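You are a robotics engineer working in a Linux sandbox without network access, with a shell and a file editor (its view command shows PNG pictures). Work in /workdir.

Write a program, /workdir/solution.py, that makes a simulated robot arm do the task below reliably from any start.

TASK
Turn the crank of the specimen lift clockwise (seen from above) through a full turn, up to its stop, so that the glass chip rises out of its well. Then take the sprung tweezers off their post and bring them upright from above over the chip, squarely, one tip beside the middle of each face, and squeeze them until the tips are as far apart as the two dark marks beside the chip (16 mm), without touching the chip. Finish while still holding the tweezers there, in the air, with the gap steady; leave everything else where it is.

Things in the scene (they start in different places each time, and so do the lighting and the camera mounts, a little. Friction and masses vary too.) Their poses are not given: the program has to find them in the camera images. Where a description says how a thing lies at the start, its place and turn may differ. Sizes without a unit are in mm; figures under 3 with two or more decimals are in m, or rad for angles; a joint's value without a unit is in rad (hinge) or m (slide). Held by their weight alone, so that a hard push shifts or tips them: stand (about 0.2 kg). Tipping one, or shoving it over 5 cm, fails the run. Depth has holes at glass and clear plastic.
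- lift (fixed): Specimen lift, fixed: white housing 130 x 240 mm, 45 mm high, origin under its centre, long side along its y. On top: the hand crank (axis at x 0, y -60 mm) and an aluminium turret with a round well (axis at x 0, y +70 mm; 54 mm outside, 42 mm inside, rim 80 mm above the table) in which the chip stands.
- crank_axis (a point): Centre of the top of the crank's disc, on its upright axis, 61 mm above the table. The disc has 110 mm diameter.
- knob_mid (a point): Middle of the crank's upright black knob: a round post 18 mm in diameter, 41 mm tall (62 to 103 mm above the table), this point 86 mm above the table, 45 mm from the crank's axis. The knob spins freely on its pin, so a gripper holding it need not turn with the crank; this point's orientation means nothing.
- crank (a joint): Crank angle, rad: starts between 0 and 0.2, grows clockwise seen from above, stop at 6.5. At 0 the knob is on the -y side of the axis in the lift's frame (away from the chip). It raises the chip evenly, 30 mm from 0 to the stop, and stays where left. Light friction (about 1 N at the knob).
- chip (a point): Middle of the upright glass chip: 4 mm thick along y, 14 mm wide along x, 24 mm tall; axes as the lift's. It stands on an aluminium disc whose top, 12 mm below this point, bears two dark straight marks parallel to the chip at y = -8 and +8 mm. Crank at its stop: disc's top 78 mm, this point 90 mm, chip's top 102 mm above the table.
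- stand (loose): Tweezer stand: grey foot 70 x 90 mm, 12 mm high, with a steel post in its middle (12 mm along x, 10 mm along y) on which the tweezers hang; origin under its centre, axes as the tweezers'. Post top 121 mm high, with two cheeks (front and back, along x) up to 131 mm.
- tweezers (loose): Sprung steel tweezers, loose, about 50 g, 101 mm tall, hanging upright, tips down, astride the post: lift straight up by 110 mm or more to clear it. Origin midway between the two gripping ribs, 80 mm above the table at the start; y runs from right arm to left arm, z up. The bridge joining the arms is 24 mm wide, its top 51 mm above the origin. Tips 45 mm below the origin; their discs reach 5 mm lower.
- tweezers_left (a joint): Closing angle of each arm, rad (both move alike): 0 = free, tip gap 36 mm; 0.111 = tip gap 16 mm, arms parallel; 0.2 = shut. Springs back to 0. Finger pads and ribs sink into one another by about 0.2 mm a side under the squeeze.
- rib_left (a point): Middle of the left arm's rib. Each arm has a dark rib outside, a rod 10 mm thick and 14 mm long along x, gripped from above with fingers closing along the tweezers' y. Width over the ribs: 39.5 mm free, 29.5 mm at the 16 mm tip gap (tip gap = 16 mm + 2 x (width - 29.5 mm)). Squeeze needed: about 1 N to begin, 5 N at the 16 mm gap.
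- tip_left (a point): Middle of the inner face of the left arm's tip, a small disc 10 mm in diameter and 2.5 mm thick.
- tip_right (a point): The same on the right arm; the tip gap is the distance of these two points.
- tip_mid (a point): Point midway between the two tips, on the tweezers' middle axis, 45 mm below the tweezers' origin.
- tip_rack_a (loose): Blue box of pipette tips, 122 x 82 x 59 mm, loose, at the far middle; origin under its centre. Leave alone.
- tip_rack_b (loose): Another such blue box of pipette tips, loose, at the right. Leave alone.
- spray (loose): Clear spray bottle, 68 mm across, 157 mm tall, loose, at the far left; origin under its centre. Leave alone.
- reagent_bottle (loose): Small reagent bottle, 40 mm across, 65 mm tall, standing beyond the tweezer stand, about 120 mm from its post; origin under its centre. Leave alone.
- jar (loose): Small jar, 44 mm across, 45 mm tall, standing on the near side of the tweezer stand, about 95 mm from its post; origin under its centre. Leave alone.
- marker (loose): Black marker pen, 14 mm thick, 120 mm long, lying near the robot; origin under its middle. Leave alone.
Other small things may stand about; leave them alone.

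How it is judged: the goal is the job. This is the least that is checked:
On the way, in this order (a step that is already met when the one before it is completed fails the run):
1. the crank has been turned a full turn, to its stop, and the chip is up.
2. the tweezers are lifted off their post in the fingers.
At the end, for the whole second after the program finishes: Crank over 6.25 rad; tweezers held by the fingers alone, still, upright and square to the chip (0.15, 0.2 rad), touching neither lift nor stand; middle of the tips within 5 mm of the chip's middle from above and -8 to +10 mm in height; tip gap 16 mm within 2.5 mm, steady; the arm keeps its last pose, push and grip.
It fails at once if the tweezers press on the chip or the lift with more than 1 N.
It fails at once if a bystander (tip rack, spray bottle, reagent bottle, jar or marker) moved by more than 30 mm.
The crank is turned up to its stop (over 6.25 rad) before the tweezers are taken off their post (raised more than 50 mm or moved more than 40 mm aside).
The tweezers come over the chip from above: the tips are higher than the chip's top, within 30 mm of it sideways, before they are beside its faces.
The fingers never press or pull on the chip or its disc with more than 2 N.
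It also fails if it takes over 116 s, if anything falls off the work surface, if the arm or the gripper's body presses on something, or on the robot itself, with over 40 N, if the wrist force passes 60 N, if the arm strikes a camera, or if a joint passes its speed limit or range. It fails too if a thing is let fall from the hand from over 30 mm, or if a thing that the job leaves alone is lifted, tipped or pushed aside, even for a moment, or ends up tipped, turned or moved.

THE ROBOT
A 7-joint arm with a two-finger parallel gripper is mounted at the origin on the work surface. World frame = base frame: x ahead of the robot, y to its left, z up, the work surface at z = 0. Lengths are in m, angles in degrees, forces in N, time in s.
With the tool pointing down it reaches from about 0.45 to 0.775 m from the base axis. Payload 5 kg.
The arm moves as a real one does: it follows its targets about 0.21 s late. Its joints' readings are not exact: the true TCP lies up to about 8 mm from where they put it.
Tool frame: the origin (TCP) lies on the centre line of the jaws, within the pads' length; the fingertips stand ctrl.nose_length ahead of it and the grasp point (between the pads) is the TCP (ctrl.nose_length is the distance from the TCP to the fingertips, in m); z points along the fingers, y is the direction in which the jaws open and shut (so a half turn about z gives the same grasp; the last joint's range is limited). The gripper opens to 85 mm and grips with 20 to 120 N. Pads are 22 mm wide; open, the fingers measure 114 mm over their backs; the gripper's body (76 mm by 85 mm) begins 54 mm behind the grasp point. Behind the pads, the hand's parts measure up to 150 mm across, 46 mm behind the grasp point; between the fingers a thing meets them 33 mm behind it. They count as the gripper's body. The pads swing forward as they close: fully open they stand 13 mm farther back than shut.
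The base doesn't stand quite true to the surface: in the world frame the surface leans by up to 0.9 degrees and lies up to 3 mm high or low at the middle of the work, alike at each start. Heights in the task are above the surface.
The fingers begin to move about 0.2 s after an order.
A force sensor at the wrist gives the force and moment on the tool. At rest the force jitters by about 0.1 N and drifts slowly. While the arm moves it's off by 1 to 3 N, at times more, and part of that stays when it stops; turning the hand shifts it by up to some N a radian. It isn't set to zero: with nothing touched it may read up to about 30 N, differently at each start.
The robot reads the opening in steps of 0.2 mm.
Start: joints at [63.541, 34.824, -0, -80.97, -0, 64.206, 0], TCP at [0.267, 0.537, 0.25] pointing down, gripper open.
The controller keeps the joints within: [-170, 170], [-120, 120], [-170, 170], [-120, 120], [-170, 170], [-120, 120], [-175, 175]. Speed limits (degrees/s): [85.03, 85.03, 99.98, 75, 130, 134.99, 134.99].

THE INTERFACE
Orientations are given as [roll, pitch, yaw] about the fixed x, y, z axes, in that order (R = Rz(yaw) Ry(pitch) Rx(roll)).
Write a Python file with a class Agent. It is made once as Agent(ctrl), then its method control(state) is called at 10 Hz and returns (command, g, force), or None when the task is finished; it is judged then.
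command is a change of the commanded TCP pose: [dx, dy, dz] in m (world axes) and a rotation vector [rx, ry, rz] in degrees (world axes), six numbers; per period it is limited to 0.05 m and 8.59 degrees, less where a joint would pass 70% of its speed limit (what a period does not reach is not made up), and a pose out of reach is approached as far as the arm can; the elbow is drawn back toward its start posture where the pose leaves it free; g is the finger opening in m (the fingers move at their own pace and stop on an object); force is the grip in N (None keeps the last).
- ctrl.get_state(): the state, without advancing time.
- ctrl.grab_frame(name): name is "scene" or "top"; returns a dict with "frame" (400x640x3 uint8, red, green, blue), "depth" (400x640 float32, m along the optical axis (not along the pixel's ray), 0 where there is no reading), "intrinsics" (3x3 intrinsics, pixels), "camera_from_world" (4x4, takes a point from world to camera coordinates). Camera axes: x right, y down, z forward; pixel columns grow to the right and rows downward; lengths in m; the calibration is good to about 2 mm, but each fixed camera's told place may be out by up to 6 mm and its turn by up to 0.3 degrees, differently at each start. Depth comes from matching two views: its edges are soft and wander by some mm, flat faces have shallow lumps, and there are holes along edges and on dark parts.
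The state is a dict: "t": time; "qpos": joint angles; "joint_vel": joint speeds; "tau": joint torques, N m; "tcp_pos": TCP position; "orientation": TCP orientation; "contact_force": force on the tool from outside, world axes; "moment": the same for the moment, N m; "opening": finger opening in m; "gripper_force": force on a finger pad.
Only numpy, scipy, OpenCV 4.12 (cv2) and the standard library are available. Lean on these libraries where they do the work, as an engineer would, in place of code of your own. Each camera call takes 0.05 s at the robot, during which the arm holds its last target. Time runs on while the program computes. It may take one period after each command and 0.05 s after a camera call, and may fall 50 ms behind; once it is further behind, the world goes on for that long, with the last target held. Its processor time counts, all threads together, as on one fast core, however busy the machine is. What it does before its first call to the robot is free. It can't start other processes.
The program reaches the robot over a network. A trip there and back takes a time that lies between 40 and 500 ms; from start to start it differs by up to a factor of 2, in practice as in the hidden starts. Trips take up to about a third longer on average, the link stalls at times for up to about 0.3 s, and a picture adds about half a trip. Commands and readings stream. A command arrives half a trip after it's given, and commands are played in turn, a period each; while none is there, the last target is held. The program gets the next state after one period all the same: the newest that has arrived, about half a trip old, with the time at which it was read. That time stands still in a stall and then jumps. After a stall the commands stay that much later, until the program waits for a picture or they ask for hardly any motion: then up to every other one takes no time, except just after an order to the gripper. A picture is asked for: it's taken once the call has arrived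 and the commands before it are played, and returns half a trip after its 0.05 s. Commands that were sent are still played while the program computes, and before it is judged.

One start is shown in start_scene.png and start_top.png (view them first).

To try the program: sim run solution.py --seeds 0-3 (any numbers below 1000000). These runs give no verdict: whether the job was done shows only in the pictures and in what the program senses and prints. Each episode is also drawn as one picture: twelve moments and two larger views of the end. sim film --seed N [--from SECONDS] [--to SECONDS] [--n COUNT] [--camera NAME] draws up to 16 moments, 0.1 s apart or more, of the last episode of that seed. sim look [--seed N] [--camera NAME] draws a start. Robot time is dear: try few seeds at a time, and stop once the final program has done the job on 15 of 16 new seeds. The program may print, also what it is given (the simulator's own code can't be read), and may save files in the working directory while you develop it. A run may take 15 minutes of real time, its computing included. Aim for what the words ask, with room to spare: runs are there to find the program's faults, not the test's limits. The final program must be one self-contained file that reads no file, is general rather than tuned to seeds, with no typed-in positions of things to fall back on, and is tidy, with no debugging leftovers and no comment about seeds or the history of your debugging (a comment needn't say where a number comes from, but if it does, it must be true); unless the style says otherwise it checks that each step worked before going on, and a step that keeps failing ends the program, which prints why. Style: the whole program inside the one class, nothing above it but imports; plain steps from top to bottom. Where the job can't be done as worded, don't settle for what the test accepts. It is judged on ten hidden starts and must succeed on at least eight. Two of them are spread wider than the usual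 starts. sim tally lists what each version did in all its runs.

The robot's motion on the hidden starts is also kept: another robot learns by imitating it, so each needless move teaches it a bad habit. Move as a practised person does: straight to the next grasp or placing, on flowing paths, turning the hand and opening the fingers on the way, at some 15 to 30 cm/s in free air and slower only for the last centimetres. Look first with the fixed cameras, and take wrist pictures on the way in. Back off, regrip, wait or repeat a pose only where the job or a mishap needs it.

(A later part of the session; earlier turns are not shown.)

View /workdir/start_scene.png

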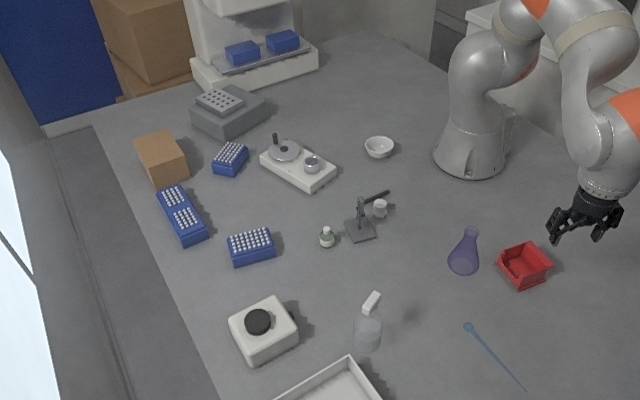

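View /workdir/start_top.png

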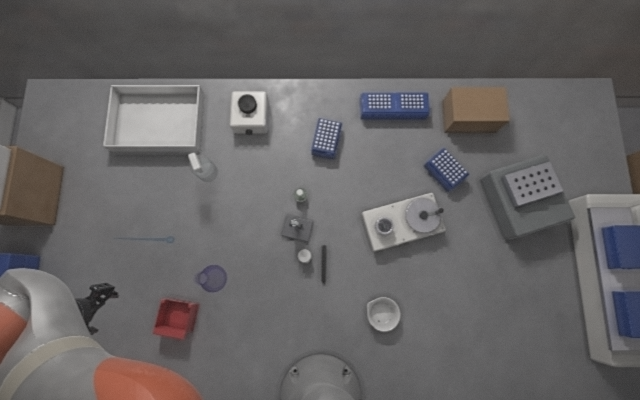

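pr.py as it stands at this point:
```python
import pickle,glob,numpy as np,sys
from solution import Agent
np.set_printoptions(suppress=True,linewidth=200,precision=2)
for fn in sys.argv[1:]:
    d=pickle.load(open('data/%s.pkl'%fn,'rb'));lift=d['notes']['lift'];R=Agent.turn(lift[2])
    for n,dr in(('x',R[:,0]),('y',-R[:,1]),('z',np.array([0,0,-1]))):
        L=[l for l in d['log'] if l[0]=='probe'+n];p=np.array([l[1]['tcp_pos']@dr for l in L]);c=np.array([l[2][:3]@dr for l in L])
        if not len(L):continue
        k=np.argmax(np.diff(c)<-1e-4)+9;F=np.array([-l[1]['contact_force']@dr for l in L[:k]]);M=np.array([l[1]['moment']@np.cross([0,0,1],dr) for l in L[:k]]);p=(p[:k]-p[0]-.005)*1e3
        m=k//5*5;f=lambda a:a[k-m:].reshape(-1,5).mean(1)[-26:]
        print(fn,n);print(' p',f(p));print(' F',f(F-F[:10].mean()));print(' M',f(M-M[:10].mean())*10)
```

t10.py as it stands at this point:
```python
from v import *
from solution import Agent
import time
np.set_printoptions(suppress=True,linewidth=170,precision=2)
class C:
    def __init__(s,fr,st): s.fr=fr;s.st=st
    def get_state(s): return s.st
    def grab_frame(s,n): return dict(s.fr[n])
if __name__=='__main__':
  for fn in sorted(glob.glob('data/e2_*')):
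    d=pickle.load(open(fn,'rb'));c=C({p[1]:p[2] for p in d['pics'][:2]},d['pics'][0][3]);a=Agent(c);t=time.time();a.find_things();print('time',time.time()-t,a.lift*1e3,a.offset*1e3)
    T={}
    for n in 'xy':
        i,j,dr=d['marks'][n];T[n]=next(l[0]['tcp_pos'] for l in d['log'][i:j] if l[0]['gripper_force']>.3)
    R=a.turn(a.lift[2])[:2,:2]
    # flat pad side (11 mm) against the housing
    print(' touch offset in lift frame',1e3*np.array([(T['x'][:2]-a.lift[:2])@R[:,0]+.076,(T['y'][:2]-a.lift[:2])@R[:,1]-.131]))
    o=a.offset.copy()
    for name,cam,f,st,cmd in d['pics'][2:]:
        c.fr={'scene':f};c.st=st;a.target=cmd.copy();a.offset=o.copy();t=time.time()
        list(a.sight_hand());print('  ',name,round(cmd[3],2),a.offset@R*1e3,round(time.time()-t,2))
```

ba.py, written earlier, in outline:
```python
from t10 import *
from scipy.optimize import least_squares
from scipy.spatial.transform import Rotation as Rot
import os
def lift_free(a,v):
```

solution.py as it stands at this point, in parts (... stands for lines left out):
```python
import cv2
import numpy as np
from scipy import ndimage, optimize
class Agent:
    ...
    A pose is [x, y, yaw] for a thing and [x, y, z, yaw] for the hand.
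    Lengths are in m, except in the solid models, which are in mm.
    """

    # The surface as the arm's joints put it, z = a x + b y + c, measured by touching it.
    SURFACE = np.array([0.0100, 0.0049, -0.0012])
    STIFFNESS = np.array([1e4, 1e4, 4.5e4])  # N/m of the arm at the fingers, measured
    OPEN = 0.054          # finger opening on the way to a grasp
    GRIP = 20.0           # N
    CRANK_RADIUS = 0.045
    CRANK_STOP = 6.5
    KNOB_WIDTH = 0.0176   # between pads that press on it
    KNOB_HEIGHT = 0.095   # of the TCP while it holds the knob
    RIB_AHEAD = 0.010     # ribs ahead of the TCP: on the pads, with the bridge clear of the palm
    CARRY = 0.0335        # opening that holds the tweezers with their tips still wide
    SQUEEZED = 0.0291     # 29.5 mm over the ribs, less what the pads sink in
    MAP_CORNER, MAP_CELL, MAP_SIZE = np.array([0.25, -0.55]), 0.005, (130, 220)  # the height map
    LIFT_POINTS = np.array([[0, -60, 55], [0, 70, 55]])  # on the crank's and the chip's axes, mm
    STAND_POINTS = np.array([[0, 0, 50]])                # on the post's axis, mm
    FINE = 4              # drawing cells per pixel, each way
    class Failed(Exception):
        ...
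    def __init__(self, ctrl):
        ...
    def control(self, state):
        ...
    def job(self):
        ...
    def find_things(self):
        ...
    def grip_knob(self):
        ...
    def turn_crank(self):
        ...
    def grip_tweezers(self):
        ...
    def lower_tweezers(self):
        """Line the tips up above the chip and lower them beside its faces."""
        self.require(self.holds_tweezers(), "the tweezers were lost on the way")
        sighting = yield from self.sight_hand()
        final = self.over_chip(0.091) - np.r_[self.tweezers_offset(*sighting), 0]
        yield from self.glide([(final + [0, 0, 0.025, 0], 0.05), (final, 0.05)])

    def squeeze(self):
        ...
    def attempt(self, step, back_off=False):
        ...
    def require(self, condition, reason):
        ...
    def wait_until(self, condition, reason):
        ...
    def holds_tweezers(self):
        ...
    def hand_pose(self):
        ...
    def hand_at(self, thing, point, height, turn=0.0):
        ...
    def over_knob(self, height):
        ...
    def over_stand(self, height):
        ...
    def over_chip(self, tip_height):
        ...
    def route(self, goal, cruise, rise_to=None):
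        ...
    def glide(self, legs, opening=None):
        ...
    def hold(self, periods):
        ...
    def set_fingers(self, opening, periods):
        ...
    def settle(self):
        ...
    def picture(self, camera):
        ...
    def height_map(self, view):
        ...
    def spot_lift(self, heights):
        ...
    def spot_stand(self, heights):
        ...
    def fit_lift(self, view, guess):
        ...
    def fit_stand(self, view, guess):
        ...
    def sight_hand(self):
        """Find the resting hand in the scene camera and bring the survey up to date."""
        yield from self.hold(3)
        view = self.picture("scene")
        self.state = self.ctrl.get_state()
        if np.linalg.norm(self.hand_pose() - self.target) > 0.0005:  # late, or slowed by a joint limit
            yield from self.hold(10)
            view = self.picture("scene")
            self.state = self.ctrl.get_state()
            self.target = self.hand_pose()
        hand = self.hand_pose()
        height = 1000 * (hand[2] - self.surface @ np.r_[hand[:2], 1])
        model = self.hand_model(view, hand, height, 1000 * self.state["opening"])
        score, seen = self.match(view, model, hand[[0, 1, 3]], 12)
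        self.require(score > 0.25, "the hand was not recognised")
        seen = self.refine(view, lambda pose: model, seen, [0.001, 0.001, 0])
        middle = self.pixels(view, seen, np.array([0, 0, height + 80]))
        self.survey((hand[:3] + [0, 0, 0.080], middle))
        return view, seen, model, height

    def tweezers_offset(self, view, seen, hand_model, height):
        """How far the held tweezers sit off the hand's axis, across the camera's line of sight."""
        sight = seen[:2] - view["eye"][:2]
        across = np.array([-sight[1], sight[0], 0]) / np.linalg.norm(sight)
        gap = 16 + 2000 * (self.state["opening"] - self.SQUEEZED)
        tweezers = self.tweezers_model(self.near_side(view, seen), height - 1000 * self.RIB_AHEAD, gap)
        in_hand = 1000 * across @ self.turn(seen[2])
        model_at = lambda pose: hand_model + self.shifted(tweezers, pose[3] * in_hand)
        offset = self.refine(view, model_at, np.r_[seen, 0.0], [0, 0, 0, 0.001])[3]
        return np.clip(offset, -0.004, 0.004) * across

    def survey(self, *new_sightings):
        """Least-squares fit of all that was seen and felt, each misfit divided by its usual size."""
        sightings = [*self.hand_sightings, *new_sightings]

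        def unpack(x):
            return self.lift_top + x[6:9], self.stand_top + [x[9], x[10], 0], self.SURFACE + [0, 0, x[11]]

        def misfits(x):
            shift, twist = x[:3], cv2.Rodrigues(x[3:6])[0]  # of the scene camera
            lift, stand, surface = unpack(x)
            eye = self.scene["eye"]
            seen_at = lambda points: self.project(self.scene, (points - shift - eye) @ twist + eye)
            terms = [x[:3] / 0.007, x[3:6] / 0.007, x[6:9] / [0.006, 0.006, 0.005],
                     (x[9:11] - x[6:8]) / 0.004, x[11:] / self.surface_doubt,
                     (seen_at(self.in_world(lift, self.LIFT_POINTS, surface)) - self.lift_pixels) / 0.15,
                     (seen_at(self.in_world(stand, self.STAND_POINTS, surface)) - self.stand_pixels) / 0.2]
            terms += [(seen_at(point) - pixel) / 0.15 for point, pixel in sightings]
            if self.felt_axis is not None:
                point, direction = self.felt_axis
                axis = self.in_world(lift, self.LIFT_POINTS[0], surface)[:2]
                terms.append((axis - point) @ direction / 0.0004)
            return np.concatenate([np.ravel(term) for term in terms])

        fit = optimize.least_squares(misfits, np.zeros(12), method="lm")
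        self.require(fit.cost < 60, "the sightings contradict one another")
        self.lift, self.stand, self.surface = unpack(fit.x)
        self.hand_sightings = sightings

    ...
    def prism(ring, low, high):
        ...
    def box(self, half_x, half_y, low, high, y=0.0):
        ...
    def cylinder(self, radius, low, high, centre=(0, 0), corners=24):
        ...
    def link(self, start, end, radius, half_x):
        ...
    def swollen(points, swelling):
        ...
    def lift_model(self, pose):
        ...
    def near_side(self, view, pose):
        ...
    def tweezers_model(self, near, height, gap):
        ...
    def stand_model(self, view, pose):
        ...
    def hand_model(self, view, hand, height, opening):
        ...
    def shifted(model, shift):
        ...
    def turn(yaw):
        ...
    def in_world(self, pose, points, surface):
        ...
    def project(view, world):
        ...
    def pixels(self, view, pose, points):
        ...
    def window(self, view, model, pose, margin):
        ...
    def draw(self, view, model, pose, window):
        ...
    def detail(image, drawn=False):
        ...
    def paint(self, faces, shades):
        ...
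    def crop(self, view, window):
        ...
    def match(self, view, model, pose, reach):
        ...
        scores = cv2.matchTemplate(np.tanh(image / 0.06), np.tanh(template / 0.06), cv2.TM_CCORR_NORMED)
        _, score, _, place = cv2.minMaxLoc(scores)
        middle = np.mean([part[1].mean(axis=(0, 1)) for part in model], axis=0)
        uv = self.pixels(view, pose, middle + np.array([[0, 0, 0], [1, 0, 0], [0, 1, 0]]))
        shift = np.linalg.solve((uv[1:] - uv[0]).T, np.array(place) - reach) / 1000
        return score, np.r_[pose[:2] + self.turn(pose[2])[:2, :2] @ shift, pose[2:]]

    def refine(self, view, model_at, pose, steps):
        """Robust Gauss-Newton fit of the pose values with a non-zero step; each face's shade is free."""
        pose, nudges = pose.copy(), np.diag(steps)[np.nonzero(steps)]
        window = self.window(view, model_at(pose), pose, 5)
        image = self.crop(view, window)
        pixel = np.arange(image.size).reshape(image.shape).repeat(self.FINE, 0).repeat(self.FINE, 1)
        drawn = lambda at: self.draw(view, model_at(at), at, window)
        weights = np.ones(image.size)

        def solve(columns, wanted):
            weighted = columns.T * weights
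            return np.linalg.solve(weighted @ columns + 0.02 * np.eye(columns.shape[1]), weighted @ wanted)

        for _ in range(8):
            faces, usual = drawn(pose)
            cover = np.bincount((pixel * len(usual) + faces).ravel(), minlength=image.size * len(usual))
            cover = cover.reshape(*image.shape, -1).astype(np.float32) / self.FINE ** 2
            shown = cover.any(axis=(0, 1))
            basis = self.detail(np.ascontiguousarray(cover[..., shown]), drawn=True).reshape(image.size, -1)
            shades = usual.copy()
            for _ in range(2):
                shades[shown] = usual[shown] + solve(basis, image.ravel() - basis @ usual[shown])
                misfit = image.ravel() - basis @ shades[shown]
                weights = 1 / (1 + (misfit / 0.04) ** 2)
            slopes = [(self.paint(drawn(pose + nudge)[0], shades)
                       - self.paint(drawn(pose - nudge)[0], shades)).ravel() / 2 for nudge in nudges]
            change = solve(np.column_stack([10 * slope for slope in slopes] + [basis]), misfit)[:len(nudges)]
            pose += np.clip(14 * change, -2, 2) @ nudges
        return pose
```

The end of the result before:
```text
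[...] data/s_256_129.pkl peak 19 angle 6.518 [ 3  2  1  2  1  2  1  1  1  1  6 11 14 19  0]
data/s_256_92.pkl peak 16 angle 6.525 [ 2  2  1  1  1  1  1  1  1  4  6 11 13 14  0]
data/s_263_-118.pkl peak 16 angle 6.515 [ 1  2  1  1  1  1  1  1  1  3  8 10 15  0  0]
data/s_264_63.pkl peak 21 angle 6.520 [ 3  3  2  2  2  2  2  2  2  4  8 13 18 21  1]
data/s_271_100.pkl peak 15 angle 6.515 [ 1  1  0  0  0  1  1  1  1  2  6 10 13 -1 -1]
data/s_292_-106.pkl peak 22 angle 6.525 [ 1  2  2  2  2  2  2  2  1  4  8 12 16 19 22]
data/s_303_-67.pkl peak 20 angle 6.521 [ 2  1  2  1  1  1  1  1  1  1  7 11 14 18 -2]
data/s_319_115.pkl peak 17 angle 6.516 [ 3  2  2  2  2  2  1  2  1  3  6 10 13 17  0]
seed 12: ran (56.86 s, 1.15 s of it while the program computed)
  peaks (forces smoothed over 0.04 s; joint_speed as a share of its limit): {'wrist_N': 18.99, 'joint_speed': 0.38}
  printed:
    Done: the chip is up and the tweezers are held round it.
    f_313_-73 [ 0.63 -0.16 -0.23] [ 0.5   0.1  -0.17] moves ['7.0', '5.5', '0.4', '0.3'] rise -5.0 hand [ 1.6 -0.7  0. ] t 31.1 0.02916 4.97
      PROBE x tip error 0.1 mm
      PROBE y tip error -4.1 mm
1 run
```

```bash
cd /workdir; python3 pr.py f_313_-73 | tail -4; cat > pin.py <<'E'
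import pickle,glob,sys,numpy as np
from solution import Agent
np.set_printoptions(suppress=True,precision=0,linewidth=200)
for fn in sys.argv[1:]:
    d=pickle.load(open('data/%s.pkl'%fn,'rb'));L=d['log'];R=Agent.turn(d['notes']['stand'][2])
    i=next(i for i in range(len(L)) if L[i][1]['t']>21 and 0<L[i][1]['gripper_force']<5 and L[i][1]['opening']>.03)
    S=[l[1] for l in L[i-8:i+8]];M=np.array([s['moment']@R for s in S]);M=(M-M[:3].mean(0))*1e3
    print(fn);print('  op',np.array([s['opening']*1e3 for s in S]));print('  Mx',M[:,0]);print('  My',M[:,1])
E
python3 pin.py f_313_-73 s_292_-106 s_303_-67 s_256_92 s_263_-118 s_271_100
```

```text
f_313_-73 y
 p [-5.   -4.91 -4.71 -4.46 -4.23 -3.98 -4.39]
 F [ 0.02 -0.02  0.   -0.02  0.07  0.32  0.23]
 M [ 0.   -0.   -0.01 -0.05 -0.04  0.45  0.56]
f_313_-73
  op [54. 54. 54. 52. 49. 46. 44. 41. 39. 35. 34. 34. 34. 34. 34. 34.]
  Mx [ 10.  -6.  -4. -14.  -9. -19.  -9.   1. -15.  55. 155. 151. 153. 153. 163. 152.]
  My [-9. 13. -4.  3. -2. 10.  5. 13.  8. 13.  9. -2. 12. 23. 15.  7.]
s_292_-106
  op [54. 54. 54. 54. 54. 52. 50. 47. 44. 41. 39. 36. 35. 34. 34. 34.]
  Mx [  3.   4.  -7.  -6.   2.   2.  -7.  -2.   9.   1.  -4. -20. -28. 153. 150. 143.]
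  My [  5.  -8.   3.   9.   1.  -2.  -7.  -9.  -4.   5.   0.   7.   6. -11. -15.  -3.]
s_303_-67
  op [54. 54. 54. 52. 50. 48. 46. 44. 39. 36. 34. 34. 34. 34. 34. 34.]
  Mx [ -2.  -3.   5.  -1.   2.  -5.   7.   3.   6. -33. -41. -43. -39. -33. -34. -21.]
  My [-10.   7.   3.  14.  -2.  -1.  13.  -4.  11.   5.  20.  18.  13.  22.  19.  24.]
s_256_92
  op [54. 54. 54. 52. 49. 46. 44. 41. 39. 36. 34. 34. 34. 34. 34. 34.]
  Mx [ 1. -2.  1. -7.  7.  2.  6. -3. 30.  6. 18. 21.  9.  4. 15.  3.]
  My [ 4. -2. -2. -2. -2. -4. 11.  7. 11. 20. 23. 20. 13. 13. 15. -6.]
s_263_-118
  op [54. 54. 54. 54. 51. 49. 45. 42. 41. 37. 36. 34. 34. 34. 34. 34.]
  Mx [  2.   6.  -7.   2. -14. -14. -21.  -8.  15. -32. -36. -33. -45. -51. -45. -26.]
  My [ -2.  -2.   4.  -1. -17. -13. -11.  -4.   2.  -3. -12.   1.  -3.  -1.  -5.   3.]
s_271_100
  op [54. 54. 54. 52. 49. 46. 44. 41. 39. 36. 34. 34. 34. 34. 34. 34.]
  Mx [ 6.  0. -6. 14.  5.  3. 10.  6.  2. 26. 52. 39. 41. 37. 50.  0.]
  My [-6. -3.  9.  7.  8.  4. 11.  3. -5.  2. -3. -1.  3.  3.  5.  2.]
```

```bash
cd /workdir; cat > probe2_tail.py <<'E'

Dev=Agent
class Agent(Dev):
    def creep(s,name,point,height,d,turn):
        R=s.turn(s.lift[2]);d=R@d;z=height+.045+s.RIB_AHEAD
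        goal=s.hand_at(s.lift,point,z,turn);up=s.target.copy();up[2]=.18
        start=goal-np.r_[d*.0055,0];over=start.copy();over[2]=.18
        yield from s.glide([(up,.15),(over,.15),(start+[0,0,.02,0],.12),(start,.06)]);yield from s.hold(10)
        s.phase='probe'+name;M=[];P=[]
        for k in range(200):
            M.append(s.state['moment']@np.cross([0,0,1],d));P.append((s.state['tcp_pos']-goal[:3])@d)
            if k>8 and M[-1]-np.median(M[-14:-4])>.03: break
            yield s.target+np.r_[d*.00006,0]
        s.res[name]=-P[-3]*1e3*(1 if name[0]=='x' else -1);print(name,round(s.res[name],1),end='; ')
        yield s.target-np.r_[d*.002,0]
        yield from s.glide([(start,.05)]);s.notes['probe']=s.res;s.save()
    def extra(s):
        s.res={};t=np.pi*np.sign(np.arctan2(s.lift[1]+.1,s.lift[0])-s.lift[2])
        yield from s.creep('x',(-.070,.07),.038,[1,0,0],0)
        yield from s.creep('y',(0,.1305),.038,[0,-1,0],0)
        yield from s.creep('y2',(0,.1305),.038,[0,-1,0],t)
        yield from s.creep('x2',(-.070,.07),.038,[1,0,0],t)
        r=s.res;print('\n IN HAND %.1f %.1f  LIFT %.1f %.1f'%((r['x']-r['x2'])/2,(r['y']-r['y2'])/2,(r['x']+r['x2'])/2,(r['y']+r['y2'])/2))
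E
cat solution.py dev_tail.py probe2_tail.py > probe.py; sim run probe.py --seeds 12-15 | grep -v drawn
```

```text
seed 12: ran (93.87 s, 1.18 s of it while the program computed)
  peaks (forces smoothed over 0.04 s; joint_speed as a share of its limit): {'wrist_N': 19.8, 'joint_speed': 0.38}
  printed:
    Done: the chip is up and the tweezers are held round it.
    f_314_-74 [ 0.63 -0.16 -0.23] [ 0.5   0.1  -0.17] moves ['6.4', '0.2', '0.3', '0.5'] rise 0.0 hand [ 1.2 -0.6  0. ] t 32.3 0.02916 4.97
    x 1.8; y -4.4; y2 1.6; x2 -3.5; 
     IN HAND 2.6 -3.0  LIFT -0.8 -1.4
seed 13: ran (101.28 s, 1.27 s of it while the program computed)
  peaks (forces smoothed over 0.04 s; joint_speed as a share of its limit): {'wrist_N': 23.08, 'joint_speed': 0.32}
  printed:
    Done: the chip is up and the tweezers are held round it.
    f_252_-125 [ 0.5  -0.26 -0.17] [ 0.62  0.17 -0.19] moves ['6.7', '1.6', '0.5', '0.0'] rise -0.3 hand [ 0.4 -0.3  0. ] t 36.3 0.02916 5.0
    x 1.4; y -3.0; y2 0.5; x2 -4.1; 
     IN HAND 2.7 -1.8  LIFT -1.3 -1.2
seed 14: ran (99.21 s, 1.34 s of it while the program computed)
  peaks (forces smoothed over 0.04 s; joint_speed as a share of its limit): {'wrist_N': 23.39, 'joint_speed': 0.42}
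  printed:
    Done: the chip is up and the tweezers are held round it.
    f_315_-71 [ 0.64 -0.15  0.25] [ 0.51  0.08 -0.22] moves ['5.8', '2.2', '0.9', '0.2'] rise -0.6 hand [ 1.1 -0.6  0. ] t 33.7 0.029403 5.0
    x 1.9; y -3.6; y2 2.6; x2 -3.6; 
     IN HAND 2.8 -3.1  LIFT -0.8 -0.5
seed 15: ran (90.58 s, 1.39 s of it while the program computed)
  peaks (forces smoothed over 0.04 s; joint_speed as a share of its limit): {'wrist_N': 19.57, 'joint_speed': 0.35}
  printed:
    Done: the chip is up and the tweezers are held round it.
    f_234_106 [ 0.47  0.21 -0.32] [ 0.55 -0.24  0.18] moves ['4.5', '1.1', '1.5', '0.2'] rise 0.3 hand [-1.  1. -0.] t 32.1 0.029403 5.02
    x 0.2; y -0.8; y2 -2.1; x2 -0.4; 
     IN HAND 0.3 0.6  LIFT -0.1 -1.5
4 run
```

```bash
cd /workdir; cat > ba.py <<'E'
from t10 import *
from scipy.optimize import least_squares
from scipy.spatial.transform import Rotation as Rot
def run(g):
    try:
        while 1: next(g)
    except StopIteration as e: return e.value
def collect():
  E=[]
  for fn in sorted(glob.glob('data/e2_*')+glob.glob('data/[sf]_*')):
    d=pickle.load(open(fn,'rb'));c=C({p[1]:p[2] for p in d['pics'][:2]},d['pics'][0][3]);a=Agent(c);run(a.find_things());v=a.picture('scene')
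    e=dict(fn=fn,K=v['intrinsics'],T=v['camera_from_world'],lift=np.r_[a.lift,a.crank],stand=a.stand,hand=[],touch=[],luv=a.lift_pixels,suv=a.stand_pixels,top=(a.lift_top,a.stand_top),probe={})
    for ph,cam,f,st,cmd in d['pics'][2:(5 if 'e2' not in fn else 8)]:
        c.fr={'scene':f};c.st=st;a.state=st;a.target=cmd.copy();s=run(a.sight_hand());e['hand'].append((ph,a.hand_pose(),a.hand_sightings[-1][1]))
    R=a.turn(a.lift[2])
    if 'e2' in fn:
        for n,ax,val in(('x',0,-.076),('y',1,.131)):
            i,j,dr=d['marks'][n];t=next(l[0]['tcp_pos'] for l in d['log'][i:j] if l[0]['gripper_force']>.3);e['touch'].append((t[:2],R[:2,ax],val))
    else:
        t,u=d['notes']['felt'];e['touch'].append((t,u,.06*np.cos(a.crank)));e['off']=a.tweezers_offset(*s)[:2]@R[:2,:2]
        L=d['log'];i=next(i for i in range(len(L)) if L[i][1]['t']>21 and 0<L[i][1]['gripper_force']<5 and L[i][1]['opening']>.03);e['grasp']=L[i][1]['tcp_pos']
        for n in('x','y','x2','y2'):
            dr=R[:,0] if n[0]=='x' else -R[:,1];L=[l for l in d['log'] if l[0]=='probe'+n];M=[l[1]['moment']@np.cross([0,0,1],dr) for l in L]
            k=next((k for k in range(9,len(M)) if M[k]-np.median(M[max(k-14,0):k-4])>.028),None)
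            if k and k>=14: e['probe'][n]=L[k-2][1]['tcp_pos'][:2]
    E.append(e)
  return E
if __name__=='__main__': pickle.dump(collect(),open('E.pkl','wb'))
E
cat > ba2.py <<'E'
from ba import *
import sys
from scipy.sparse import lil_matrix
E=pickle.load(open('E.pkl','rb'));S=Agent.SURFACE
PRI=dict(dz=.005,rho=.005,tau=.005,f=.005,tr=.01,tt=.01,r0=.005,r1=.005,r2=.005,cz=.01,sz=.005,sl=.005,hl=.005,ty=.001,tx=.0005,ls=.003)
def fit(free,pr=False):
  names=list(free);G=len(names)
  def res(x,pr=False):
    g=dict.fromkeys(PRI,0.);g.update(zip(names,x));R=[g[n]/PRI[n] for n in names]
    def true(p,z=0):
        r=p[:2]/np.linalg.norm(p[:2]);t=np.array([-r[1],r[0]]);return p[:2]+(g['rho']+z*g['tr'])*r+(g['tau']+z*g['tt'])*t
    for k,e in enumerate(E):
        c=x[G+11*k:G+11+11*k];Rc=Rot.from_rotvec(c[3:6]+[g['r0'],g['r1'],g['r2']]).as_matrix();eye=np.linalg.inv(e['T'])[:2,3]
        def pj(P):
            T=e['T'];q=((P-c[:3]-[0,0,g['cz']])@T[:3,:3].T+T[:3,3])@Rc.T
            return q[...,:2]/q[...,2:]*e['K'][0,0]*(1+g['f'])+e['K'][:2,2]
        los=lambda p:(p-eye)/np.linalg.norm(p-eye)
        R+=list(c[:3]/.0035)+list(c[3:6]/.003)
        L=e['lift'][:3]+c[6:9];RL=Agent.turn(L[2]);P=np.array([[0,-.06,.055],[0,.07,.055]])*[1,1+g['ls'],1]@RL.T;P[:,:2]+=L[:2];P[:,2]+=P[:,:2]@S[:2]+S[2]
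        R+=list((pj(P)-e['luv']).ravel()/.15)+[c[8]/.01];rh=[]
        st=e['stand'][:2]+c[9:11];R+=list((pj(np.r_[st+g['sl']*los(st),st@S[:2]+S[2]+.05+g['sz']])-e['suv'][0])/.2)
        for ph,h,uv in e['hand']:
            q=pj(np.r_[true(h,.08)+g['hl']*los(h[:2]),h[2]+.08+g['dz']])-uv;R+=list(q/(.3 if ph=='yaw' else .15))
        rt=[(true(t)-L[:2])@u-val for t,u,val in e['touch']];R+=[r/.0005 for r in rt];rp=[]
        if e['probe']:
            ih=(st-true(e['grasp'],-.055))@Agent.turn(e['stand'][2])[:2,:2]*[1,-1]
            for n,p in e['probe'].items():
                ax=int(n[0]=='y');v=(true(p,-.055)-L[:2])@RL[:2,ax]+ih[ax]*(-1 if '2' in n else 1)-[-.070+g['tx'],.1305+g['ty']][ax];rp.append(v);R.append(v/.0006)
            if pr: print(e['fn'],'stand',st,'ih',ih*1e3,'seen',e['off']*1e3,'touch',np.array(rt)*1e3,'probe',np.array(rp)*1e3)
    return np.array(R)
  r=least_squares(res,np.zeros(G+11*len(E)),method='lm',max_nfev=2000);res(r.x,pr);sd=np.sqrt(np.diag(np.linalg.inv(r.jac.T@r.jac)))
  print('cost %.1f'%r.cost,' '.join('%s %.1f(%.1f)'%(n,v*1e3,s*1e3) for n,v,s in zip(names,r.x,sd)),flush=True)
base=['r0','r1','r2','cz','ty','tx']
fit(PRI,True)
for ex in([],['sz'],['sl'],['sz','dz'],['sz','dz','tr','tt'],['sz','dz','hl'],['sz','dz','rho','tau'],['sz','dz','ls']): fit(base+ex)
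E
export OMP_NUM_THREADS=1; python3 ba.py; time python3 ba2.py
```

```text
data/f_234_106.pkl stand [ 0.54 -0.24] ih [0.29 0.61] seen [-1.22  0.66] touch [-0.15] probe [-0.17  0.02 -0.1   0.03]
data/f_252_-125.pkl stand [0.62 0.17] ih [ 2.72 -1.93] seen [ 0.5  -0.18] touch [0.09] probe [-0.02 -0.14  0.01  0.21]
data/f_313_-73.pkl stand [0.5  0.11] ih [ 2.67 -3.16] seen [ 1.66 -0.34] touch [-0.26] probe [-0.31  0.2 ]
data/f_314_-74.pkl stand [0.5  0.11] ih [ 2.55 -2.86] seen [ 1.32 -0.27] touch [-0.16] probe [-0.25  0.33 -0.09  0.09]
data/f_315_-71.pkl stand [0.51 0.09] ih [ 2.63 -3.01] seen [ 0.94 -0.83] touch [0.04] probe [-0.35 -0.06 -0.03 -0.23]
data/s_256_92.pkl stand [ 0.63 -0.08] ih [ 0.28 -0.09] seen [-0.01  0.01] touch [-0.59] probe [0.35 0.19]
data/s_263_-118.pkl stand [0.55 0.18] ih [ 3.6  -0.61] seen [ 1.17 -0.99] touch [0.21] probe [0.14 0.15]
data/s_271_100.pkl stand [ 0.65 -0.15] ih [1.01 1.39] seen [-0.9   0.44] touch [-0.08] probe [-0.21 -0.36]
data/s_292_-106.pkl stand [0.61 0.19] ih [ 4.23 -1.92] seen [ 2.14 -1.25] touch [0.01] probe [-0.11 -0.32]
data/s_303_-67.pkl stand [0.51 0.27] ih [ 4.29 -1.17] seen [ 1.86 -0.51] touch [0.39] probe [0.21 0.15]
data/s_319_115.pkl stand [ 0.55 -0.09] ih [ 0.75 -0.02] seen [ 0.25 -0.16] touch [0.13] probe [0.41]
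cost 69.8 dz 5.0(1.2) rho -2.9(0.7) tau 1.3(0.6) f 3.5(1.9) tr 3.5(2.8) tt -4.0(2.7) r0 2.6(1.6) r1 1.6(1.0) r2 -6.6(1.2) cz 15.2(2.9) sz 2.4(2.6) sl -1.7(2.5) hl -5.3(1.5) ty 0.7(0.3) tx -0.4(0.3) ls -2.9(1.6)
cost 101.0 r0 0.8(0.9) r1 3.5(0.9) r2 -6.6(0.9) cz 9.5(1.2) ty 1.0(0.2) tx -0.4(0.2)
cost 99.2 r0 0.4(0.9) r1 3.5(0.9) r2 -6.4(0.9) cz 8.9(1.2) ty 1.0(0.3) tx -0.2(0.3) sz 0.9(0.4)
cost 98.7 r0 0.4(0.9) r1 3.5(0.9) r2 -6.3(0.9) cz 8.8(1.2) ty 1.0(0.3) tx -0.2(0.3) sl 0.9(0.4)
cost 91.9 r0 3.3(1.2) r1 3.1(0.9) r2 -7.6(0.9) cz 14.8(2.0) ty 1.2(0.3) tx -0.2(0.3) sz 1.1(0.5) dz 1.3(0.3)
cost 89.0 r0 2.7(1.2) r1 3.2(0.9) r2 -7.1(1.0) cz 14.3(2.0) ty 1.1(0.3) tx -0.4(0.3) sz 0.9(0.5) dz 1.4(0.4) tr 5.5(2.3) tt 0.9(2.4)
cost 79.2 r0 1.0(1.3) r1 3.5(0.9) r2 -8.2(0.9) cz 11.9(2.0) ty 1.2(0.3) tx -0.3(0.3) sz 0.8(0.5) dz 5.3(0.9) hl -5.6(1.1)
cost 86.3 r0 5.4(1.4) r1 3.1(0.9) r2 -6.2(1.1) cz 18.7(2.3) ty 1.0(0.3) tx -0.2(0.3) sz 1.0(0.5) dz 2.0(0.4) rho -0.3(0.5) tau 1.7(0.5)
cost 91.3 r0 3.3(1.2) r1 3.1(0.9) r2 -7.5(0.9) cz 14.6(2.0) ty 1.1(0.3) tx -0.2(0.3) sz 1.1(0.5) dz 1.3(0.3) ls -1.5(1.4)

real	0m34.517s
user	0m34.410s
sys	0m0.084s
```

```bash
cd /workdir; cat > rp.py <<'E'
from ba import *
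E=pickle.load(open('E.pkl','rb'));S=Agent.SURFACE
def online(e,n,felt,dz=0,hl=0,cz=0,r=(0,0,0),st=.007,sr=.007,tr=0,tt=0,rho=0,sz=0,top=.004):
    T=e['T'];eye=np.linalg.inv(T)[:3,3];view=dict(camera_from_world=T,intrinsics=e['K']);m=np.r_[0,0,cz,-T[:3,:3].T@r];a=Agent.__new__(Agent)
    def f(x):
        tw=cv2.Rodrigues(x[3:6])[0];L=e['top'][0]+x[6:9];s=e['top'][1]+[x[9],x[10],0];su=S+[0,0,x[11]];see=lambda p:a.project(view,(p-x[:3]-eye)@tw+eye)
        t=[(x[:6]-m)/([st]*3+[sr]*3),x[6:9]/[.006,.006,.005],(x[9:11]-x[6:8])/top,x[11:]/(.0007 if felt else .0003),(see(a.in_world(L,a.LIFT_POINTS,su))-e['luv'])/.15,(see(a.in_world(s,a.STAND_POINTS+[0,0,sz*1e3],su))-e['suv'])/.2]
        for ph,h,uv in e['hand'][:n]:
            u=(h-np.r_[eye,0])[:2];u/=np.linalg.norm(u);q=h[:2]/np.linalg.norm(h[:2]);t.append((see(np.r_[h[:2]+hl*u+.08*(tr*q+tt*np.array([-q[1],q[0]])),h[2]+.08+dz])-uv)/.15)
        if felt: p,u,v=e['touch'][0];t.append(((p-L[:2])@u-v)/.0004)
        return np.concatenate([np.ravel(k) for k in t])
    r_=least_squares(f,np.zeros(12),method='lm');x=r_.x;return e['top'][0]+x[6:9],e['top'][1]+[x[9],x[10],0],r_.cost
def ev(name,pr=False,**k):
    K=[];Y=[];F=[];c=[]
    for e in E:
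        if 'grasp' not in e: continue
        L=online(e,1,0,**k)[0];p,u,v=e['touch'][0];K.append(((p-L[:2])@u-v)*1e3);s=online(e,2,1,**k)[1];L,_,cost=online(e,3,1,**k);c.append(cost);P=e['probe']
        if 'y' in P:
            R=Agent.turn(L[2])[:2,:2];Rs=Agent.turn(s[2])[:2,:2]
            ih=np.array([-.070-(P['x']-L[:2])@R[:,0],.1305-(P['y']-L[:2])@R[:,1]])   # tip error with the grasp as made
            F.append((ih+((s[:2]-e['grasp'][:2])@Rs)*[-1,1])*1e3)
            if 'y2' in P: Y.append((np.array([(P['x2']-P['x'])@R[:,0],(P['y2']-P['y'])@R[:,1]])/2+((s[:2]-e['grasp'][:2])@Rs)*[-1,1])*1e3)
    F=np.array(F);print(name,'knob %.1f±%.1f'%(np.mean(K),np.std(K)),'tip',F.mean(0),F.std(0),'inhand',np.ravel(Y),'cost %.1f'%np.mean(c))
    if pr:print(F.T,np.array(K))
ev('now',True)
ev('anchor',dz=.005,hl=-.0055)
c=dict(cz=.012,r=np.array([.001,.0035,-.008]))
ev('mean',st=.004,sr=.0035,**c)
ev('both',True,dz=.0053,hl=-.0056,st=.004,sr=.0035,**c)
ev('both+sz',True,dz=.0053,hl=-.0056,st=.004,sr=.0035,sz=.001,**c)
ev('both+sz wide',dz=.0053,hl=-.0056,st=.005,sr=.005,sz=.001,**c)
ev('both+sz top',dz=.0053,hl=-.0056,st=.004,sr=.0035,sz=.001,top=.002,**c)
ev('tilt',True,dz=.0053,hl=-.0056,st=.004,sr=.0035,sz=.001,tr=.008,tt=-.003,**c)
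E
OMP_NUM_THREADS=1 python3 rp.py
```

```text
now knob 0.4±1.6 tip [ 1.4  -2.51] [1.  1.3] inhand [ 0.35  0.62  2.75 -1.77  2.63 -3.    2.79 -3.14] cost 4.7
[[ 0.3   1.41  1.87  1.81  1.91 -0.94  2.27  0.96  1.78  2.65]
 [-0.84 -3.01 -4.02 -4.43 -3.63 -1.45 -1.75 -0.34 -2.8  -2.79]] [-1.18  1.71 -0.33  0.18  2.25 -0.12 -1.14 -2.02 -2.27  2.02  1.47  0.12  2.9   2.64 -0.92]
anchor knob -0.5±1.2 tip [ 1.23 -2.47] [0.73 0.91] inhand [ 0.82 -0.55  2.18 -0.66  2.34 -2.57  2.66 -2.83] cost 4.8
mean knob 1.6±1.6 tip [ 0.89 -1.74] [0.95 0.94] inhand [-0.41  0.73  1.01 -0.62  1.04 -1.69  1.82 -1.8 ] cost 5.6
both knob 0.6±1.2 tip [ 0.81 -1.94] [0.74 0.77] inhand [ 0.18 -0.45  0.57  0.11  0.88 -1.54  1.79 -1.75] cost 4.7
[[ 0.75  0.58  1.33  1.19  2.03 -1.01  0.94  0.81  0.97  0.5 ]
 [-1.91 -1.2  -2.75 -3.1  -2.55 -2.33 -1.66 -0.73 -0.86 -2.33]] [-0.63  0.83 -0.61 -0.09  1.75  0.96 -0.02 -1.04 -1.74  1.1   2.4   1.    2.28  2.19  0.9 ]
both+sz knob 0.6±1.2 tip [ 0.34 -1.25] [0.73 0.79] inhand [-0.47  0.41  0.26  0.83  0.48 -0.77  1.41 -0.94] cost 4.6
[[ 0.12  0.27  0.92  0.78  1.66 -1.27  0.18  0.38  0.56 -0.21]
 [-1.06 -0.49 -1.98 -2.32 -1.74 -1.38 -1.39  0.17 -0.22 -2.05]] [-0.6   0.83 -0.6  -0.08  1.76  0.98  0.01 -1.02 -1.74  1.1   2.42  1.03  2.28  2.19  0.92]
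both+sz wide knob 0.6±1.2 tip [ 0.37 -1.33] [0.66 0.76] inhand [-0.49  0.27  0.27  0.76  0.69 -0.87  1.34 -0.98] cost 4.1
both+sz top knob 0.5±1.2 tip [ 0.35 -1.29] [0.77 0.99] inhand [-1.16  1.39  0.47  0.16  0.39 -1.07  1.43 -1.16] cost 5.7
tilt knob 0.5±1.2 tip [ 0.34 -1.44] [0.7  0.79] inhand [-0.95 -0.18 -0.51  0.93 -0.3  -0.74  0.63 -0.78] cost 4.9
[[ 0.3   0.19  0.9   0.76  1.61 -1.23  0.15  0.45  0.49 -0.19]
 [-1.67 -0.47 -2.   -2.34 -1.79 -1.4  -1.81 -0.31 -0.18 -2.44]] [-0.45  0.43 -0.88 -0.37  1.32  0.94  0.05 -0.83 -2.    0.54  2.47  1.16  1.81  1.95  0.89]
```

```bash
cd /workdir; python3 - <<'E'
s=open('solution.py').read()
def rep(a,b):
    global s
    assert a in s,a
    s=s.replace(a,b)
rep('''    OPEN = 0.054 ''','''    # Calibrated against touches: the usual shift and twist of the scene camera in the arm's
    # frame, and how far the hand (up, towards the camera) and the stand (up) seem out of place.
    CAMERA_ERROR = np.array([0, 0, 0.012, -0.0034, -0.0075, -0.0031])
    HAND_BIAS, STAND_BIAS = (0.0053, 0.0056), 0.001

    OPEN = 0.054 ''')
rep('''        self.survey((hand[:3] + [0, 0, 0.080], middle))
''','''        towards = (view["eye"] - hand[:3])[:2]
        bias = np.r_[self.HAND_BIAS[1] * towards / np.linalg.norm(towards), self.HAND_BIAS[0]]
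        self.survey((hand[:3] + [0, 0, 0.080] + bias, middle))
''')
i=s.index("            terms = [x[:3]");j=s.index("            terms += [")
s=s[:i]+'''            lift_points = self.in_world(lift, self.LIFT_POINTS, surface)
            stand_points = self.in_world(stand, self.STAND_POINTS, surface) + [0, 0, self.STAND_BIAS]
            terms = [(x[:6] - self.CAMERA_ERROR) / 0.005,
                     x[6:9] / [0.006, 0.006, 0.005],  # the lift against the top camera
                     (x[9:11] - x[6:8]) / 0.004,      # the stand likewise, relative to the lift
                     x[11] / self.surface_doubt,
                     (seen_at(lift_points) - self.lift_pixels) / 0.15,
                     (seen_at(stand_points) - self.stand_pixels) / 0.2]
'''+s[j:]
rep('''                axis = self.in_world(lift, self.LIFT_POINTS[0], surface)[:2]
                terms.append((axis - point) @ direction / 0.0004)''','''                terms.append((lift_points[0, :2] - point) @ direction / 0.0004)''')
open('solution.py','w').write(s)
E
cat solution.py dev_tail.py probe2_tail.py > probe.py; sim run probe.py --seeds 20-23 | grep -v drawn
```

```text
seed 20: ran (75.01 s, 1.23 s of it while the program computed)
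  peaks (forces smoothed over 0.04 s; joint_speed as a share of its limit): {'wrist_N': 24.15, 'joint_speed': 0.34}
  printed:
    Done: the chip is up and the tweezers are held round it.
    f_220_-118 [ 0.44 -0.24  0.02] [0.55 0.09 0.47] moves ['0.6', '1.3', '0.5', '0.0'] rise 0.2 hand [-0.9  0.6 -0. ] t 32.9 0.02916 5.0
    x -1.8; y -2.4; y2 -0.1; x2 -2.0; 
     IN HAND 0.1 -1.2  LIFT -1.9 -1.2
seed 21: ran (86.38 s, 1.33 s of it while the program computed)
  peaks (forces smoothed over 0.04 s; joint_speed as a share of its limit): {'wrist_N': 23.15, 'joint_speed': 0.43}
  printed:
    Done: the chip is up and the tweezers are held round it.
    f_278_125 [ 0.56  0.24 -0.29] [ 0.51 -0.28 -0.74] moves ['2.8', '2.1', '0.0', '0.1'] rise -0.5 hand [-2.2  2.2 -0. ] t 32.6 0.02916 4.96
    x 0.0; y 1.9; y2 -5.4; x2 2.2; 
     IN HAND -1.1 3.6  LIFT 1.1 -1.8
seed 22: ran (93.32 s, 1.28 s of it while the program computed)
  peaks (forces smoothed over 0.04 s; joint_speed as a share of its limit): {'wrist_N': 22.52, 'joint_speed': 0.45}
  printed:
    Done: the chip is up and the tweezers are held round it.
    f_323_-91 [ 0.65 -0.18  0.1 ] [0.59 0.03 0.39] moves ['5.7', '1.2', '0.9', '0.0'] rise -0.2 hand [-0.9  0.4 -0. ] t 32.1 0.02916 4.98
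    x 0.1; y -2.4; y2 0.9; x2 -0.3; 
     IN HAND 0.2 -1.7  LIFT -0.1 -0.8
seed 23: ran (80.58 s, 1.21 s of it while the program computed)
  peaks (forces smoothed over 0.04 s; joint_speed as a share of its limit): {'wrist_N': 23.75, 'joint_speed': 0.54}
  printed:
    Done: the chip is up and the tweezers are held round it.
    f_311_115 [ 0.63  0.24 -0.28] [ 0.55 -0.13 -0.43] moves ['7.5', '0.5', '0.2', '0.4'] rise -0.2 hand [-0.6  0.5 -0. ] t 33.2 0.02916 4.97
    x 1.5; y -5.5; y2 -3.9; x2 -0.7; 
     IN HAND 1.1 -0.8  LIFT 0.4 -4.7
4 run
```

```bash
cd /workdir; cat > ro.py <<'E'
from ba import *
d=pickle.load(open('data/f_311_115.pkl','rb'));L=d['log'];i=next(i for i,l in enumerate(L) if l[0]=='probey')
print([(round(l[1]['tcp_pos'][2],3),(l[1]['contact_force']-L[i-16][1]['contact_force']).round(1).tolist()) for l in L[i-14:i+4:4]])
T=[];O=[]
for fn in sorted(glob.glob('data/f_*')):
    d=pickle.load(open(fn,'rb'));r=d['notes'].get('probe')
    if not r or len(r)<4: continue
    c=C({p[1]:p[2] for p in d['pics'][:2]},d['pics'][0][3]);a=Agent(c);run(a.find_things())
    for ph,cam,f,st,cmd in d['pics'][2:5]:
        c.fr={'scene':f};c.st=a.state=st;a.target=cmd.copy();view,seen,hm,height=run(a.sight_hand())
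    gap=16+2000*(st['opening']-a.SQUEEZED);z=height-10;tw=a.tweezers_model(a.near_side(view,seen),z,gap)
    def m(p):
        return hm+[(o,q+1000*np.stack([p[3]+0*q[...,0],p[4]*(z-q[...,2])/45,p[4]*q[...,1]/45],-1),e,s) for o,q,e,s in tw]
    p=np.r_[seen,0,0]
    for k in range(2): p=a.refine(view,m,p,[0,0,0,.001,.001])
    t=np.array([r['x']-r['x2'],r['y']-r['y2']])/2
    print(fn,'true',t,'fit',p[3:]*1e3,'across',a.tweezers_offset(view,seen,hm,height)[:2]@a.turn(seen[2])[:2,:2]*1e3)
E
OMP_NUM_THREADS=1 python3 ro.py
```

```text
[(np.float64(0.169), [-0.3, -0.5, -0.3]), (np.float64(0.131), [-1.0, 0.2, 0.3]), (np.float64(0.107), [0.3, 0.4, 0.0]), (np.float64(0.1), [-0.1, -1.0, 1.3]), (np.float64(0.1), [-0.1, -1.2, 1.3])]
data/f_220_-118.pkl true [ 0.12 -1.16] fit [-1.4  -0.63] across [-0.91  0.61]
data/f_234_106.pkl true [0.29 0.62] fit [-1.79 -0.42] across [-1.22  0.66]
data/f_252_-125.pkl true [ 2.74 -1.76] fit [ 0.37 -2.7 ] across [ 0.5  -0.18]
data/f_278_125.pkl true [-1.07  3.62] fit [-2.93  1.27] across [-2.75  1.41]
data/f_311_115.pkl true [ 1.09 -0.79] fit [-0.99 -0.07] across [-0.71  0.3 ]
data/f_314_-74.pkl true [ 2.63 -2.99] fit [ 0.9  -4.97] across [ 1.31 -0.27]
data/f_315_-71.pkl true [ 2.79 -3.11] fit [ 1.16 -2.68] across [ 0.94 -0.83]
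data/f_323_-91.pkl true [ 0.22 -1.65] fit [-1.73 -0.58] across [-0.85  0.49]
```

```bash
cd /workdir; cp solution.py prev.py; python3 - <<'E'
s=open('solution.py').read()
i=s.index("    def tweezers_offset");j=s.index("    def survey")
s=s[:i]+'''    def tips_offset(self, view, seen, hand_model, height):
        """How far the held tweezers' tips lie off the hand's axis, in world axes.

        They can sit to one side on the pads (x) and be rolled about their ribs (y).
        """
        ribs = height - 1000 * self.RIB_AHEAD
        gap = 16 + 2000 * (self.state["opening"] - self.SQUEEZED)
        upright = self.tweezers_model(self.near_side(view, seen), 0, gap)

        def model_at(pose):
            roll = cv2.Rodrigues(np.array([pose[4] / 0.045, 0, 0]))[0]
            rolled = [(order, part @ roll.T, ends, sides) for order, part, ends, sides in upright]
            return hand_model + self.shifted(rolled, [1000 * pose[3], 0, ribs])

        fit = self.refine(view, model_at, np.r_[seen, self.TIPS_BIAS], [0, 0, 0, 0.001, 0.001], rounds=12)
        offset = np.clip((fit[3:] - self.TIPS_BIAS) * [1, 0.75], -0.004, 0.004)  # the roll is seen less surely
        return self.turn(seen[2]) @ np.r_[offset, 0]

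'''+s[j:]
s=s.replace("self.tweezers_offset","self.tips_offset").replace("pose, steps):","pose, steps, rounds=8):").replace("for _ in range(8):","for _ in range(rounds):")
i=s.index("    # Calibrated against");j=s.index("\n    OPEN =")
s=s[:i]+'''    # Calibrated against touches:
    CAMERA_ERROR = np.array([0, 0, 0.012, -0.0034, -0.0075, -0.0031])  # usual shift and twist, arm's frame
    HAND_BIAS = (0.0053, 0.0056)              # the hand is seen this much higher, and nearer
    STAND_BIAS = 0.001                        # the stand is seen this much higher
    TIPS_BIAS = np.array([-0.0016, -0.0004])  # centred tips are seen this far off the hand's axis
'''+s[j:]
open('solution.py','w').write(s)
E
sed -i 's/tweezers_offset/tips_offset/g' dev_tail.py; cat > ro2.py <<'E'
from ba import *
import prev
E={e['fn']:e for e in pickle.load(open('E.pkl','rb'))};out=[]
for fn in sorted(glob.glob('data/[sf]_*')):
    d=pickle.load(open(fn,'rb'))
    if not any(l[0]=='probey' for l in d['log']): continue
    c=C({p[1]:p[2] for p in d['pics'][:2]},d['pics'][0][3]);a=Agent(c);run(a.find_things())
    for ph,cam,f,st,cmd in d['pics'][2:5]:
        c.fr={'scene':f};c.st=a.state=st;a.target=cmd.copy();s=run(a.sight_hand());a.felt_axis=d['notes']['felt'];a.surface_doubt=.0007
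    R=a.turn(a.lift[2]);T=[]
    for n,dr,val in(('x',R[:,0],-.070),('y',-R[:,1],-.1305)):
        L=[l for l in d['log'] if l[0]=='probe'+n];M=[l[1]['moment']@np.cross([0,0,1],dr) for l in L]
        k=next((k for k in range(9,len(M)) if M[k]-np.median(M[max(k-14,0):k-4])>.028),None)
        T.append(np.nan if k is None or k<16 else (val-(L[k-2][1]['tcp_pos'][:2]-a.lift[:2])@dr[:2])*(1 if n=='x' else -1)*1e3)
    T=np.array(T);t=time.time();o2=(a.tips_offset(*s)@R)[:2]*1e3;t=time.time()-t;o1=(prev.Agent.tweezers_offset(a,*s)@R)[:2]*1e3
    out.append(np.r_[T,T-o1,T-o2]);print(fn.ljust(22),'none',T,'across',T-o1,'2d',T-o2,round(t,2))
print(np.nanmean(out,0),np.nanstd(out,0))
E
OMP_NUM_THREADS=1 python3 ro2.py
```

```text
data/f_220_-118.pkl    none [-1.79 -2.39] across [-0.88 -3.  ] 2d [-1.97 -2.14] 0.13
data/f_234_106.pkl     none [ 0.99 -0.83] across [ 2.23 -1.49] 2d [ 1.2  -0.81] 0.16
data/f_252_-125.pkl    none [ 2.71 -3.09] across [ 2.23 -2.91] 2d [ 0.72 -1.24] 0.13
data/f_278_125.pkl     none [0.05 1.86] across [2.8  0.44] 2d [1.39 0.56] 0.16
data/f_311_115.pkl     none [1.48  nan] across [2.21  nan] 2d [1.22  nan] 0.16
data/f_313_-73.pkl     none [ 2.79 -4.6 ] across [ 1.06 -4.25] 2d [ 2.78 -4.2 ] 0.14
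data/f_314_-74.pkl     none [ 2.74 -4.53] across [ 1.43 -4.26] 2d [ 2.74 -3.78] 0.13
data/f_315_-71.pkl     none [ 2.96 -3.86] across [ 2.03 -3.04] 2d [ 0.17 -2.17] 0.14
data/f_323_-91.pkl     none [ 0.1  -2.42] across [ 0.9  -2.89] 2d [ 0.39 -2.12] 0.15
data/s_256_92.pkl      none [-0.09 -1.65] across [-0.07 -1.67] 2d [-0.95 -1.62] 0.18
data/s_263_-118.pkl    none [ 3.57 -1.81] across [ 2.4  -0.82] 2d [ 0.01 -1.35] 0.15
data/s_271_100.pkl     none [1.64 0.41] across [ 2.53 -0.02] 2d [ 0.71 -0.6 ] 0.16
data/s_292_-106.pkl    none [ 4.23 -2.6 ] across [ 2.08 -1.35] 2d [ 0.31 -0.84] 0.14
data/s_303_-67.pkl     none [ 3.78 -2.98] across [ 1.86 -2.45] 2d [ 0.45 -1.26] 0.15
data/s_319_115.pkl     none [-0.31   nan] across [-0.56   nan] 2d [-2.5  nan] 0.16
[ 1.66 -2.19  1.48 -2.13  0.45 -1.66] [1.72 1.78 1.12 1.41 1.41 1.22]
```

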